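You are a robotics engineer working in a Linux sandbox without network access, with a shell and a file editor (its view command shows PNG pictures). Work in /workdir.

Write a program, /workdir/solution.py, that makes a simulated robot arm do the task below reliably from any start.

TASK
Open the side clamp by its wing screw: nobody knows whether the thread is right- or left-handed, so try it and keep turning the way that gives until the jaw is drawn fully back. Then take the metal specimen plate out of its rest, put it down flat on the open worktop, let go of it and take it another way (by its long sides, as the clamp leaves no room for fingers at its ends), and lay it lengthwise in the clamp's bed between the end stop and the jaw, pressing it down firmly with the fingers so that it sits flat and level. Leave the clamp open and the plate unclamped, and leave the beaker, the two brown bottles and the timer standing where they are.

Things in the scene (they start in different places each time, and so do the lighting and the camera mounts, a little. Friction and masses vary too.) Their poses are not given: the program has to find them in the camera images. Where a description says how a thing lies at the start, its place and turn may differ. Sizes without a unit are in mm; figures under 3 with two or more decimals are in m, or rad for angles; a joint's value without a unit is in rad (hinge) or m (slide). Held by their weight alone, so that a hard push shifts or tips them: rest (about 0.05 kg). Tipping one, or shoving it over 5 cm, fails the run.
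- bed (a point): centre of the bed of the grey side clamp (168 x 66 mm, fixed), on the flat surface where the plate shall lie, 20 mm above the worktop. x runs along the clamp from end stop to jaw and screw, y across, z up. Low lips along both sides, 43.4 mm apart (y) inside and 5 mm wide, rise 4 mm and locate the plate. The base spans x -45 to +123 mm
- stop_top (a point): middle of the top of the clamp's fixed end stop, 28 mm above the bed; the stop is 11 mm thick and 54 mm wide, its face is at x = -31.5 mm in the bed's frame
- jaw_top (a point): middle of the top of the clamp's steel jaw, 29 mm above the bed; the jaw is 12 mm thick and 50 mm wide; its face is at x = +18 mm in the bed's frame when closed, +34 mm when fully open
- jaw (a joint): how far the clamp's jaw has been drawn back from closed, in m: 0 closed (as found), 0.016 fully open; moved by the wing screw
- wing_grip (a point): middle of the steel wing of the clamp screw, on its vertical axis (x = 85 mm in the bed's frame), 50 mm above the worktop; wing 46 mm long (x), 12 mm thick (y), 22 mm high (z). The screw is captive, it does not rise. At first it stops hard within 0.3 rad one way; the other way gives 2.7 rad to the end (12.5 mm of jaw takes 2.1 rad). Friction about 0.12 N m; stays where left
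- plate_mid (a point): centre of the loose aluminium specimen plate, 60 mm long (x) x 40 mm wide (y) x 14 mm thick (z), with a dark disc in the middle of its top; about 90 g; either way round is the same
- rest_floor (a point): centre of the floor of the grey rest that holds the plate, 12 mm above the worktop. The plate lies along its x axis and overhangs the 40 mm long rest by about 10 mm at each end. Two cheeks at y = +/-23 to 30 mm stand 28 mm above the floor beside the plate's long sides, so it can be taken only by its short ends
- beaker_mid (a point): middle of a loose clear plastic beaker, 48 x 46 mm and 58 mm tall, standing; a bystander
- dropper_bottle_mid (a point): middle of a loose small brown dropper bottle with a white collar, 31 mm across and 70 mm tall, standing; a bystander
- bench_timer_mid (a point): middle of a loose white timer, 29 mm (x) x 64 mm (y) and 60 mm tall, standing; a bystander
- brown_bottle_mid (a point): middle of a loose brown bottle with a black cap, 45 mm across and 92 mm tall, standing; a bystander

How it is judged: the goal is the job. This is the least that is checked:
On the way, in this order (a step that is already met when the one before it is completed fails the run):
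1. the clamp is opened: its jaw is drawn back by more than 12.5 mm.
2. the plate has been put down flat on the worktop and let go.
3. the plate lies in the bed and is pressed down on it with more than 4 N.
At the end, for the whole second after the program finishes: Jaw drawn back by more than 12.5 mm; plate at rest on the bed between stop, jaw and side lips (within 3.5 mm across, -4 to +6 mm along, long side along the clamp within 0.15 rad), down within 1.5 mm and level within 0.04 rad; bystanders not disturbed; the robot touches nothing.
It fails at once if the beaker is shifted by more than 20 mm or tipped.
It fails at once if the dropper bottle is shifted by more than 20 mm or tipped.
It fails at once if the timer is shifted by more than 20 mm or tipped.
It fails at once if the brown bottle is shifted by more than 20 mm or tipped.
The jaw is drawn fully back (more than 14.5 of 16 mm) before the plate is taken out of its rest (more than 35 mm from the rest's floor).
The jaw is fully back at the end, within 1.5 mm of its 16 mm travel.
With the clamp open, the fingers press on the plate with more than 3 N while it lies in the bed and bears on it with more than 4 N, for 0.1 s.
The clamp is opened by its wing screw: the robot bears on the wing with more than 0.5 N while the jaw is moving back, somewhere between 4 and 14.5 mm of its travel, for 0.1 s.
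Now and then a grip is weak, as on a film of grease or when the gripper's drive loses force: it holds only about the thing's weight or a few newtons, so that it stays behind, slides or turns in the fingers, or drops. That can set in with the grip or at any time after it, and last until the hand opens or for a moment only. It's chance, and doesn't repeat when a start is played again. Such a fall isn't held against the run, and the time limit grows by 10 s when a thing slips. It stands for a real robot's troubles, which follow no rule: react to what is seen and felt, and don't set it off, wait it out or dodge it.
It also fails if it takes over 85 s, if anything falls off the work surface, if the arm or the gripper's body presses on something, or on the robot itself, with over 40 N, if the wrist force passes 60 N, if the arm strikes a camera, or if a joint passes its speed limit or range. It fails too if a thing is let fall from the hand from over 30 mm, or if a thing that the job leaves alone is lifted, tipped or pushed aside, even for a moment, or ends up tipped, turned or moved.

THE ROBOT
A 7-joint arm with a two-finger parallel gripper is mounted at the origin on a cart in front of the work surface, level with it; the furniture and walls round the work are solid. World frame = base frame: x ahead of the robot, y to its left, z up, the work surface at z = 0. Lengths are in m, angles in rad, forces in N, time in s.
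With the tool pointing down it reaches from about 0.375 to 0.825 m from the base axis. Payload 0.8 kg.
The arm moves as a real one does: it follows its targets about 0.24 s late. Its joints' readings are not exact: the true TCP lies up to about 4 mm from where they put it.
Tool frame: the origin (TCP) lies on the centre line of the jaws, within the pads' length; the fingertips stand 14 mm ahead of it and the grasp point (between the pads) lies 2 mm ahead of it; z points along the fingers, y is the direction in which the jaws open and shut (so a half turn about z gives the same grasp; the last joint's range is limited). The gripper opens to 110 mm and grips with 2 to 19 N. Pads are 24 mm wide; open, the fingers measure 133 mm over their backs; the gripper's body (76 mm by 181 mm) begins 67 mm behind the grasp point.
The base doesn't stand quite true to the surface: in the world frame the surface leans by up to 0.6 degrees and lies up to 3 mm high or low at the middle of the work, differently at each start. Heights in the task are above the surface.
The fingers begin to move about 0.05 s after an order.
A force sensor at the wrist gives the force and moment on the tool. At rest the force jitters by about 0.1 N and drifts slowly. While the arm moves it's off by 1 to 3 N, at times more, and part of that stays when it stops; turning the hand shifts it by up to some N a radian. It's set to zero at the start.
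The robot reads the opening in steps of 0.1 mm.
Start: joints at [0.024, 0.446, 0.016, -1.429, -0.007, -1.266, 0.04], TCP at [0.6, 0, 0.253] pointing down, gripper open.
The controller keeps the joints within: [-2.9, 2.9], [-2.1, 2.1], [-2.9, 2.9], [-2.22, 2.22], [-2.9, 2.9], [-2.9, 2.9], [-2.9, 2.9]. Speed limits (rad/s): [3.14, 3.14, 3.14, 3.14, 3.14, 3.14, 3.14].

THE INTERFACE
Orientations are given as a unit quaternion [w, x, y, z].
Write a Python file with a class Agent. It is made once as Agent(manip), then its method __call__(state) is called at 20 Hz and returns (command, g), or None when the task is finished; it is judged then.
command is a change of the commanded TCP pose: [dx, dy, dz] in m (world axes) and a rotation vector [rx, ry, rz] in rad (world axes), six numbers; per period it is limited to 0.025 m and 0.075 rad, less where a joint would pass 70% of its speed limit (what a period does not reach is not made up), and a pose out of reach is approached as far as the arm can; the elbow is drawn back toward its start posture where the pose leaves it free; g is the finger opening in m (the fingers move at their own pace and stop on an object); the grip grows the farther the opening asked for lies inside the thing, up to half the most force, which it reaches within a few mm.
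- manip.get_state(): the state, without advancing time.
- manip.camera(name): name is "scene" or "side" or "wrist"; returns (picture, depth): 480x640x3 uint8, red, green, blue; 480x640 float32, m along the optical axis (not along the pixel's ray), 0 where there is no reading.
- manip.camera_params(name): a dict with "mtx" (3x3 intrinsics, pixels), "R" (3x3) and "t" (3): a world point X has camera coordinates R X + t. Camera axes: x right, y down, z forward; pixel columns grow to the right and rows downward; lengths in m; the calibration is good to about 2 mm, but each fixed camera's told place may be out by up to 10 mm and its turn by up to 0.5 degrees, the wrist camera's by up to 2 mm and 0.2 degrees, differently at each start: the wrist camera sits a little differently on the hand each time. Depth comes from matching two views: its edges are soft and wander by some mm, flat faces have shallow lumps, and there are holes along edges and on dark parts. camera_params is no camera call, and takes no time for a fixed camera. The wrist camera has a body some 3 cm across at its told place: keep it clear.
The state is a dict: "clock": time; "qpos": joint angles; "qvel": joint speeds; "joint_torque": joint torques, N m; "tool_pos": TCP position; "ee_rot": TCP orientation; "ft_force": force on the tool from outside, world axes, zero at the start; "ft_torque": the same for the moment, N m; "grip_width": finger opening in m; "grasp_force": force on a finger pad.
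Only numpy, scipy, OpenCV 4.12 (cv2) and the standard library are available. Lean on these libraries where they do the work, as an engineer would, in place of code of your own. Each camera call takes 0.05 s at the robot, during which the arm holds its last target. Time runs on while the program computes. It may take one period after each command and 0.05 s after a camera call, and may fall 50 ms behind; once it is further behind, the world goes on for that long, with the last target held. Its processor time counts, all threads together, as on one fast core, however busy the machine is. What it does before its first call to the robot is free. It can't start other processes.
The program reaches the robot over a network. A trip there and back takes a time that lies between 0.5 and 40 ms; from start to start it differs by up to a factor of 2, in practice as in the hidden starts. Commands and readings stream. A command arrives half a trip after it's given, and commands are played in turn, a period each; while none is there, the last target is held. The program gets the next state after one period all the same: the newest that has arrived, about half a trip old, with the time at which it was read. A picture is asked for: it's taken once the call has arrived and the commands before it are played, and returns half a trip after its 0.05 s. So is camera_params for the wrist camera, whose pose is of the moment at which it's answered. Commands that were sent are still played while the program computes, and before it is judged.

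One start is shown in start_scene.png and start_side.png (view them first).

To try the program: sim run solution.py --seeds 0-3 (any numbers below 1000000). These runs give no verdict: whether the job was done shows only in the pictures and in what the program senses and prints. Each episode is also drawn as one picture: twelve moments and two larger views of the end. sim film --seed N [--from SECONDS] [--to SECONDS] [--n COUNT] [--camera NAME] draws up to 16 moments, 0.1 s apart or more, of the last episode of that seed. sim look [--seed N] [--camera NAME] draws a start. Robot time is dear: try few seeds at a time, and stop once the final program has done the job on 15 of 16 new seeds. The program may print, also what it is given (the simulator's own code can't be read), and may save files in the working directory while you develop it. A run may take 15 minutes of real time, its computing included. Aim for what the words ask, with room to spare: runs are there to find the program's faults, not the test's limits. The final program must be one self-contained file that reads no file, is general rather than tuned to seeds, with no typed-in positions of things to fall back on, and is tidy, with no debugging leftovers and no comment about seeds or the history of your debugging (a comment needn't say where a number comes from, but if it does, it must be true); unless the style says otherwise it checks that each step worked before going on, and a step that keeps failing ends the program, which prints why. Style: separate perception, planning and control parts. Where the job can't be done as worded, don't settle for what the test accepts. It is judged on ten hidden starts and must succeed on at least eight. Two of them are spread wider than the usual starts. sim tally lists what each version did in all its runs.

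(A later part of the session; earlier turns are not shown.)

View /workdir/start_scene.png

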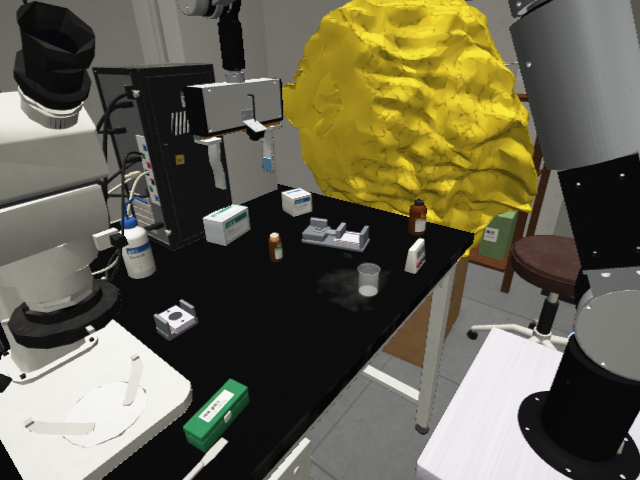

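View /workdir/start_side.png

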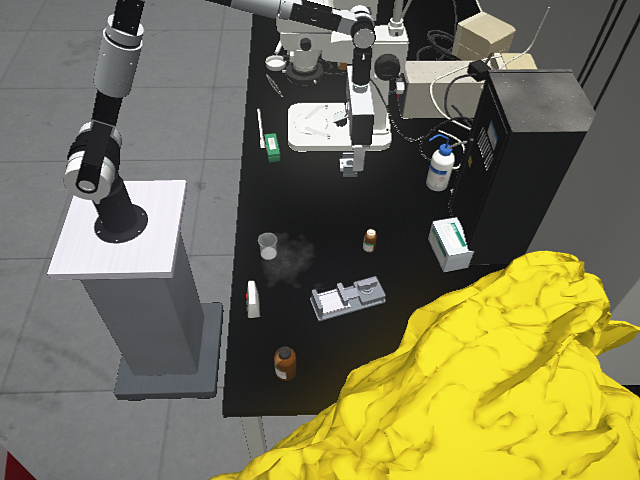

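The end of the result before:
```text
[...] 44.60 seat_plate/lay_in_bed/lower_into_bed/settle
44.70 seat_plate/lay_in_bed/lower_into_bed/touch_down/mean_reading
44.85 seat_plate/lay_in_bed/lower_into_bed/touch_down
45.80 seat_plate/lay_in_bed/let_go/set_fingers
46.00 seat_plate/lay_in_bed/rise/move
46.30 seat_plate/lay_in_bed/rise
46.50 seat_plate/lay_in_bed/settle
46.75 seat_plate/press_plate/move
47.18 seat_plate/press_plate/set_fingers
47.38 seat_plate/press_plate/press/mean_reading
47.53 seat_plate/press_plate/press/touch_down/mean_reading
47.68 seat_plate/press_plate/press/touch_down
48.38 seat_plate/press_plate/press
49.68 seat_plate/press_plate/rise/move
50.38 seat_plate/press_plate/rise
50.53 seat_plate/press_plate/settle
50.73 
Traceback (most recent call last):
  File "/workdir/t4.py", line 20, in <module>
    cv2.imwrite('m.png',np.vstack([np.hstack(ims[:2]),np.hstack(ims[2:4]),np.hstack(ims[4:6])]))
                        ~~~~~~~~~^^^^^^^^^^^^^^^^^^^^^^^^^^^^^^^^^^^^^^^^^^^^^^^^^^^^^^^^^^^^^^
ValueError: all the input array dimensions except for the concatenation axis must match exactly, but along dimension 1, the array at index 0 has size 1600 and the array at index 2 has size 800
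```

```bash
cd /workdir; rm data/run_*; sim run dev.py --seeds 15,16,19,20,27,34,38,39 | grep -v "^seed.*drawn"
```

```text
seed 15: ran (45.43 s, 1.36 s of it while the program computed)
  peaks (forces smoothed over 0.04 s; joint_speed as a share of its limit): {'wrist_N': 13.16, 'joint_speed': 0.41}
  printed:
      1.9 s  found the clamp and the plate
     13.5 s  turn ended 'stop': jaw back 16.0 mm by the wing, 16.6 mm by sight
          obs 16.6 tool [ 1.2  2.  50.8] tilt 0.015 bed [ -11.  -502.2    2.9] yaw 0.004 [621.2 162.4  19.9]
     18.5 s  took the plate by its ends
          obs 22.8 tool [-0.3  0.2  3.9] tilt 0.013 bed [   7.5 -132.4   12.7] yaw 0.000 [621.2 162.4  19.9]
     24.5 s  put the plate on the worktop
          obs 27.1 tool [-2.6  1.1 52.6] tilt 0.017 bed [   6.6 -132.5   -6.8] yaw -0.001 [621.2 162.4  19.9]
     29.6 s  took the plate by its long sides
          obs 32.9 tool [ 1.2  0.3 10.6] tilt 0.032 bed [ 1.2  0.9 57.9] yaw 0.001 [621.9 161.6  19.5]
          obs 34.0 tool [ 1.2  0.3 10.6] tilt 0.032 bed [ 1.   0.3 47.5] yaw -0.001 [621.9 161.6  19.2]
          obs 36.0 tool [ 1.2  0.3 10.6] tilt 0.031 bed [ 1.1  0.1 22. ] yaw -0.000 [621.9 161.6  19.4]
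     37.9 s  laid the plate in the bed
          obs 38.6 tool [ 2.1 -0.5 26.7] tilt 0.015 bed [ 1.5  0.3 14.1] yaw 0.000 [622.1 161.6  19.9]
          obs 43.7 tool [-1.3  0.8 63.1] tilt 0.015 bed [ 0.6 -0.6 14.1] yaw 0.019 [621.5 161.7  19.8]
     43.7 s  pressed the plate: +0.6 mm along, -0.6 mm across, top 14.1 mm above the bed
     43.7 s  done
    saved 5289_253 mount [ 0.14 -1.65  0.  ]
seed 16: ran (43.98 s, 1.06 s of it while the program computed)
  peaks (forces smoothed over 0.04 s; joint_speed as a share of its limit): {'wrist_N': 11.95, 'joint_speed': 0.41}
  printed:
      1.7 s  found the clamp and the plate
     11.4 s  turn ended 'stop': jaw back 16.0 mm by the wing, 16.6 mm by sight
          obs 15.1 tool [ 1.8 -0.8 50.7] tilt 0.013 bed [-16.8 479.7   0.8] yaw 0.321 [ 482.1 -378.    23.9]
     17.8 s  took the plate by its ends
          obs 21.9 tool [0.2 0.3 3.8] tilt 0.013 bed [ -7.2 127.9  10.9] yaw -0.001 [ 482.1 -378.    23.9]
     23.6 s  put the plate on the worktop
          obs 26.5 tool [ 2.4  0.9 51.9] tilt 0.010 bed [ -6.3 127.6  -7.7] yaw -0.001 [ 482.1 -378.    23.9]
     29.2 s  took the plate by its long sides
          obs 31.8 tool [-0.4  0.3  7.3] tilt 0.012 bed [-0.5 -0.1 62.2] yaw -0.002 [ 482.5 -378.5   23. ]
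          obs 33.2 tool [-0.4  0.3  7.3] tilt 0.010 bed [ 1.4  0.1 47.3] yaw 0.002 [ 482.4 -378.5   22.9]
          obs 35.0 tool [-0.4  0.2  7.3] tilt 0.010 bed [ 1.5  0.3 22. ] yaw -0.002 [ 482.2 -378.7   23.1]
     37.0 s  laid the plate in the bed
          obs 37.7 tool [ 0.5  0.8 26.8] tilt 0.008 bed [ 1.5 -0.2 14.1] yaw 0.002 [ 482.3 -378.7   23.4]
          obs 42.3 tool [-1.2 -0.8 63.3] tilt 0.011 bed [-0.  -0.1 14.1] yaw 0.006 [ 482.2 -378.3   23.3]
     42.3 s  pressed the plate: -0.0 mm along, -0.1 mm across, top 14.1 mm above the bed
     42.3 s  done
    saved 5019_892 mount [-1.33 -0.2   0.  ]
seed 19: ran (59.59 s, 1.89 s of it while the program computed)
  peaks (forces smoothed over 0.04 s; joint_speed as a share of its limit): {'wrist_N': 12.06, 'joint_speed': 0.43}
  printed:
      6.0 s  found the clamp and the plate
     17.6 s  turn ended 'free': jaw back 14.0 mm by the wing, 14.8 mm by sight
     22.9 s  turn ended 'stop': jaw back 16.0 mm by the wing, 16.7 mm by sight
          obs 25.7 tool [ 1.6 -0.3 50.4] tilt 0.008 bed [-56.2 386.4   2.9] yaw 0.211 [ 395.9 -384.4   16.7]
     27.7 s  took the plate by its ends
          obs 30.9 tool [-0.   0.2  4. ] tilt 0.007 bed [ 20.3 232.3  11. ] yaw -0.001 [ 395.9 -384.4   16.7]
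     32.7 s  put the plate on the worktop
          obs 35.6 tool [ 3.  -0.4 51.7] tilt 0.009 bed [ 21.3 232.3  -7.5] yaw -0.001 [ 395.9 -384.4   16.7]
     38.4 s  took the plate by its long sides
     38.8 s  the plate slipped out of the fingers
          obs 41.1 tool [-1.000e-01 -1.000e-01  1.462e+02] tilt 0.010 bed [ 20.1 232.6  -6.8] yaw -0.003 [ 395.9 -384.4   16.7]
          obs 42.3 tool [-0.4  0.7 54.8] tilt 0.012 bed [ 20.3 232.   -8. ] yaw -0.003 [ 395.9 -384.4   16.7]
     44.1 s  took the plate by its long sides
          obs 47.8 tool [0.5 0.1 7. ] tilt 0.009 bed [ 0.7  0.1 62.1] yaw -0.003 [ 396.9 -384.4   16.2]
          obs 49.1 tool [0.5 0.1 7. ] tilt 0.011 bed [ 1.3  0.6 47.2] yaw 0.000 [ 396.8 -384.5   16.1]
          obs 50.9 tool [0.5 0.1 7. ] tilt 0.009 bed [ 1.7  0.3 21.9] yaw 0.000 [ 396.3 -384.5   16.3]
     52.8 s  laid the plate in the bed
          obs 53.6 tool [ 1.5  0.5 26.9] tilt 0.011 bed [ 1.5 -0.1 14.1] yaw 0.001 [ 396.5 -384.6   16.6]
          obs 57.8 tool [-1.8 -0.6 63. ] tilt 0.009 bed [-0.4  0.6 14.1] yaw 0.006 [ 396.7 -384.3   16.7]
     57.8 s  pressed the plate: -0.4 mm along, +0.6 mm across, top 14.1 mm above the bed
     57.8 s  done
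    saved 5191_412 mount [-1.07 -0.76  0.  ]
seed 20: ran (42.73 s, 1.18 s of it while the program computed)
  peaks (forces smoothed over 0.04 s; joint_speed as a share of its limit): {'wrist_N': 11.71, 'joint_speed': 0.41}
  printed:
      1.7 s  found the clamp and the plate
     11.4 s  turn ended 'stop': jaw back 16.0 mm by the wing, 16.0 mm by sight
          obs 14.7 tool [ 4.1 -1.9 48. ] tilt 0.002 bed [ 87.1 311.2   3.9] yaw 0.853 [ 450.1 -344.2   21.3]
     17.5 s  took the plate by its ends
          obs 20.9 tool [-0.4  0.1  4.7] tilt 0.003 bed [ 45.1 129.4  10.7] yaw 0.000 [ 450.1 -344.2   21.3]
     22.5 s  put the plate on the worktop
          obs 25.5 tool [ 2.2  0.8 51.5] tilt 0.006 bed [ 45.7 129.3  -7.2] yaw -0.000 [ 450.1 -344.2   21.3]
     28.2 s  took the plate by its long sides
          obs 30.9 tool [-0.3  0.   7.4] tilt 0.003 bed [ 0.8  0.1 61.9] yaw 0.000 [ 450.5 -343.8   20.6]
          obs 32.3 tool [-0.3  0.   7.4] tilt 0.003 bed [ 1.2 -0.1 47.1] yaw -0.000 [ 450.5 -343.6   20.6]
          obs 34.1 tool [-0.3  0.   7.4] tilt 0.005 bed [ 1.6  0.3 22. ] yaw -0.000 [ 450.3 -344.    20.8]
     36.0 s  laid the plate in the bed
          obs 36.7 tool [ 0.3  0.8 26.9] tilt 0.001 bed [ 1.3 -0.3 14.1] yaw -0.001 [ 450.4 -344.    21.1]
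          obs 41.1 tool [-0.8 -1.6 63.2] tilt 0.003 bed [-0.1  0.4 14.1] yaw -0.002 [ 450.3 -343.5   21. ]
     41.1 s  pressed the plate: -0.1 mm along, +0.4 mm across, top 14.1 mm above the bed
     41.1 s  done
    saved 5418_274 mount [-0.37  0.43  0.  ]
seed 27: ran (43.13 s, 1.43 s of it while the program computed)
  peaks (forces smoothed over 0.04 s; joint_speed as a share of its limit): {'wrist_N': 11.76, 'joint_speed': 0.41}
  printed:
      1.7 s  found the clamp and the plate
     11.5 s  turn ended 'stop': jaw back 15.9 mm by the wing, 16.3 mm by sight
          obs 14.7 tool [ 2.1 -0.  51.2] tilt 0.008 bed [4.030e+01 5.368e+02 5.000e-01] yaw 0.007 [ 464.8 -360.    19.4]
     16.6 s  took the plate by its ends
          obs 20.9 tool [-0.3  0.3  3.7] tilt 0.006 bed [ 18.  138.7  12.1] yaw 0.001 [ 464.8 -360.    19.4]
     22.7 s  put the plate on the worktop
          obs 25.6 tool [ 2.8  0.4 52.1] tilt 0.010 bed [ 18.9 138.6  -7.8] yaw 0.001 [ 464.8 -360.    19.4]
     28.3 s  took the plate by its long sides
          obs 31.2 tool [-0.3  0.3  7.5] tilt 0.010 bed [ 0.3  0.5 62.1] yaw -0.000 [ 465.3 -360.4   18.3]
          obs 32.6 tool [-0.3  0.3  7.5] tilt 0.010 bed [ 1.4  0.1 47.2] yaw 0.000 [ 465.3 -360.3   18.3]
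          obs 34.5 tool [-0.3  0.3  7.5] tilt 0.008 bed [ 1.3  0.3 22.1] yaw -0.001 [ 465.3 -360.5   18.3]
     36.4 s  laid the plate in the bed
          obs 37.1 tool [ 0.5  0.7 26.8] tilt 0.013 bed [ 1.4 -0.1 14.1] yaw 0.000 [ 465.4 -360.5   18.7]
          obs 41.4 tool [-1.3 -1.9 62.9] tilt 0.011 bed [-0.   1.8 14.1] yaw 0.001 [ 465.3 -360.2   18.8]
     41.4 s  pressed the plate: -0.0 mm along, +1.8 mm across, top 14.1 mm above the bed
     41.4 s  done
    saved 5210_565 mount [-0.24  1.33  0.  ]
seed 34: ran (44.76 s, 1.52 s of it while the program computed)
  peaks (forces smoothed over 0.04 s; joint_speed as a share of its limit): {'wrist_N': 12.39, 'joint_speed': 0.43}
  printed:
      1.9 s  found the clamp and the plate
     14.6 s  turn ended 'free': jaw back 16.1 mm by the wing, 16.6 mm by sight
          obs 17.4 tool [-1.7 -1.  50.4] tilt 0.014 bed [-150.3 -305.3    4.2] yaw 0.116 [568.3  61.6  17.3]
     19.3 s  took the plate by its ends
          obs 22.8 tool [0.7 0.4 3.7] tilt 0.012 bed [ -58.7 -125.1   12.6] yaw 0.002 [568.3  61.6  17.3]
     24.5 s  put the plate on the worktop
          obs 27.4 tool [ 2.6  0.9 52.1] tilt 0.009 bed [ -57.7 -125.6   -7. ] yaw -0.000 [568.3  61.6  17.3]
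     30.2 s  took the plate by its long sides
          obs 33.3 tool [-0.4  0.4  7.3] tilt 0.010 bed [ 1.  -0.3 62. ] yaw 0.002 [567.6  61.7  16.5]
          obs 34.6 tool [-0.4  0.4  7.3] tilt 0.010 bed [ 1.1  0.1 47.5] yaw 0.000 [567.6  61.8  16.3]
          obs 36.4 tool [-0.4  0.4  7.3] tilt 0.010 bed [ 1.3  0.2 22. ] yaw -0.001 [567.6  61.7  16.4]
     38.2 s  laid the plate in the bed
          obs 38.9 tool [ 0.6  0.4 26.5] tilt 0.011 bed [ 1.3  0.  14.2] yaw -0.000 [567.8  61.7  16.8]
          obs 43.2 tool [-1.4 -0.3 63.3] tilt 0.010 bed [ 0.   0.4 14.1] yaw 0.011 [567.5  61.8  16.7]
     43.2 s  pressed the plate: +0.0 mm along, +0.4 mm across, top 14.1 mm above the bed
     43.2 s  done
    saved 5372_442 mount [-1.44 -0.78  0.  ]
seed 38: ran (42.76 s, 1.57 s of it while the program computed)
  peaks (forces smoothed over 0.04 s; joint_speed as a share of its limit): {'wrist_N': 12.03, 'joint_speed': 0.41}
  printed:
      1.9 s  found the clamp and the plate
     11.9 s  turn ended 'stop': jaw back 16.0 mm by the wing, 17.2 mm by sight
          obs 15.2 tool [-0.2  0.  49.5] tilt 0.003 bed [-112.4 -299.2    5.7] yaw -0.462 [550.5 -54.2  19.8]
     17.1 s  took the plate by its ends
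          obs 20.3 tool [0.3 0.4 4.3] tilt 0.002 bed [ -66.3 -153.1   12.6] yaw 0.000 [550.5 -54.2  19.8]
     22.1 s  put the plate on the worktop
          obs 24.9 tool [ 2.5  1.1 52. ] tilt 0.005 bed [ -65.  -153.4   -6.1] yaw -0.001 [550.5 -54.2  19.8]
     27.7 s  took the plate by its long sides
          obs 30.8 tool [-0.6  0.4  7.7] tilt 0.006 bed [ 0.2  0.4 61.8] yaw -0.002 [550.9 -55.   18.8]
          obs 32.2 tool [-0.6  0.4  7.7] tilt 0.003 bed [ 1.4 -0.2 47.3] yaw 0.000 [550.9 -55.   18.7]
          obs 34.1 tool [-0.7  0.4  7.7] tilt 0.004 bed [ 1.4  0.2 22. ] yaw -0.001 [550.7 -55.2  18.8]
     36.0 s  laid the plate in the bed
          obs 36.6 tool [ 0.2  0.5 26.6] tilt 0.004 bed [ 1.3 -0.  14.1] yaw 0.000 [551.  -55.2  19.3]
          obs 41.1 tool [-1.5 -0.2 63.3] tilt 0.006 bed [-0.2  0.1 14.1] yaw -0.002 [550.7 -54.9  19.1]
     41.1 s  pressed the plate: -0.2 mm along, +0.1 mm across, top 14.1 mm above the bed
     41.1 s  done
    saved 5049_466 mount [-1.28  0.41  0.  ]
seed 39: ran (53.62 s, 1.61 s of it while the program computed)
  peaks (forces smoothed over 0.04 s; joint_speed as a share of its limit): {'wrist_N': 12.52, 'joint_speed': 0.42}
  printed:
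      3.9 s  found the clamp and the plate
     17.1 s  turn ended 'free': jaw back 13.2 mm by the wing, 13.7 mm by sight
     22.5 s  turn ended 'stop': jaw back 16.0 mm by the wing, 16.9 mm by sight
          obs 25.6 tool [ 1.8 -1.4 51.2] tilt 0.010 bed [-101.5  480.     0.6] yaw 0.323 [ 417.5 -360.9   17.8]
     27.5 s  took the plate by its ends
          obs 32.0 tool [0.5 0.2 4.3] tilt 0.010 bed [ 36.5 155.    9.7] yaw -0.000 [ 417.5 -360.9   17.8]
     33.8 s  put the plate on the worktop
          obs 36.7 tool [ 2.8  0.6 51.7] tilt 0.018 bed [ 37.5 154.6  -7.5] yaw 0.000 [ 417.5 -360.9   17.8]
     39.4 s  took the plate by its long sides
          obs 42.2 tool [-0.4  0.2  7.4] tilt 0.016 bed [ 0.5  0.9 62. ] yaw 0.000 [ 418.1 -360.9   17.1]
          obs 43.7 tool [-0.4  0.2  7.4] tilt 0.016 bed [ 1.1  0.3 47.2] yaw -0.001 [ 418.2 -360.7   17. ]
          obs 45.5 tool [-0.4  0.2  7.4] tilt 0.015 bed [ 1.5  0.5 22. ] yaw -0.000 [ 417.9 -361.    17.2]
     47.3 s  laid the plate in the bed
          obs 48.1 tool [ 0.4  0.9 26.9] tilt 0.018 bed [ 1.4 -0.2 14.1] yaw 0.000 [ 418.1 -361.1   17.5]
          obs 52.1 tool [-0.8 -2.1 63. ] tilt 0.015 bed [-0.   0.9 14.1] yaw 0.009 [ 418.2 -360.4   17.5]
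     52.1 s  pressed the plate: -0.0 mm along, +0.9 mm across, top 14.1 mm above the bed
     52.1 s  done
    saved 5320_607 mount [0.45 1.06 0.  ]
8 run
```

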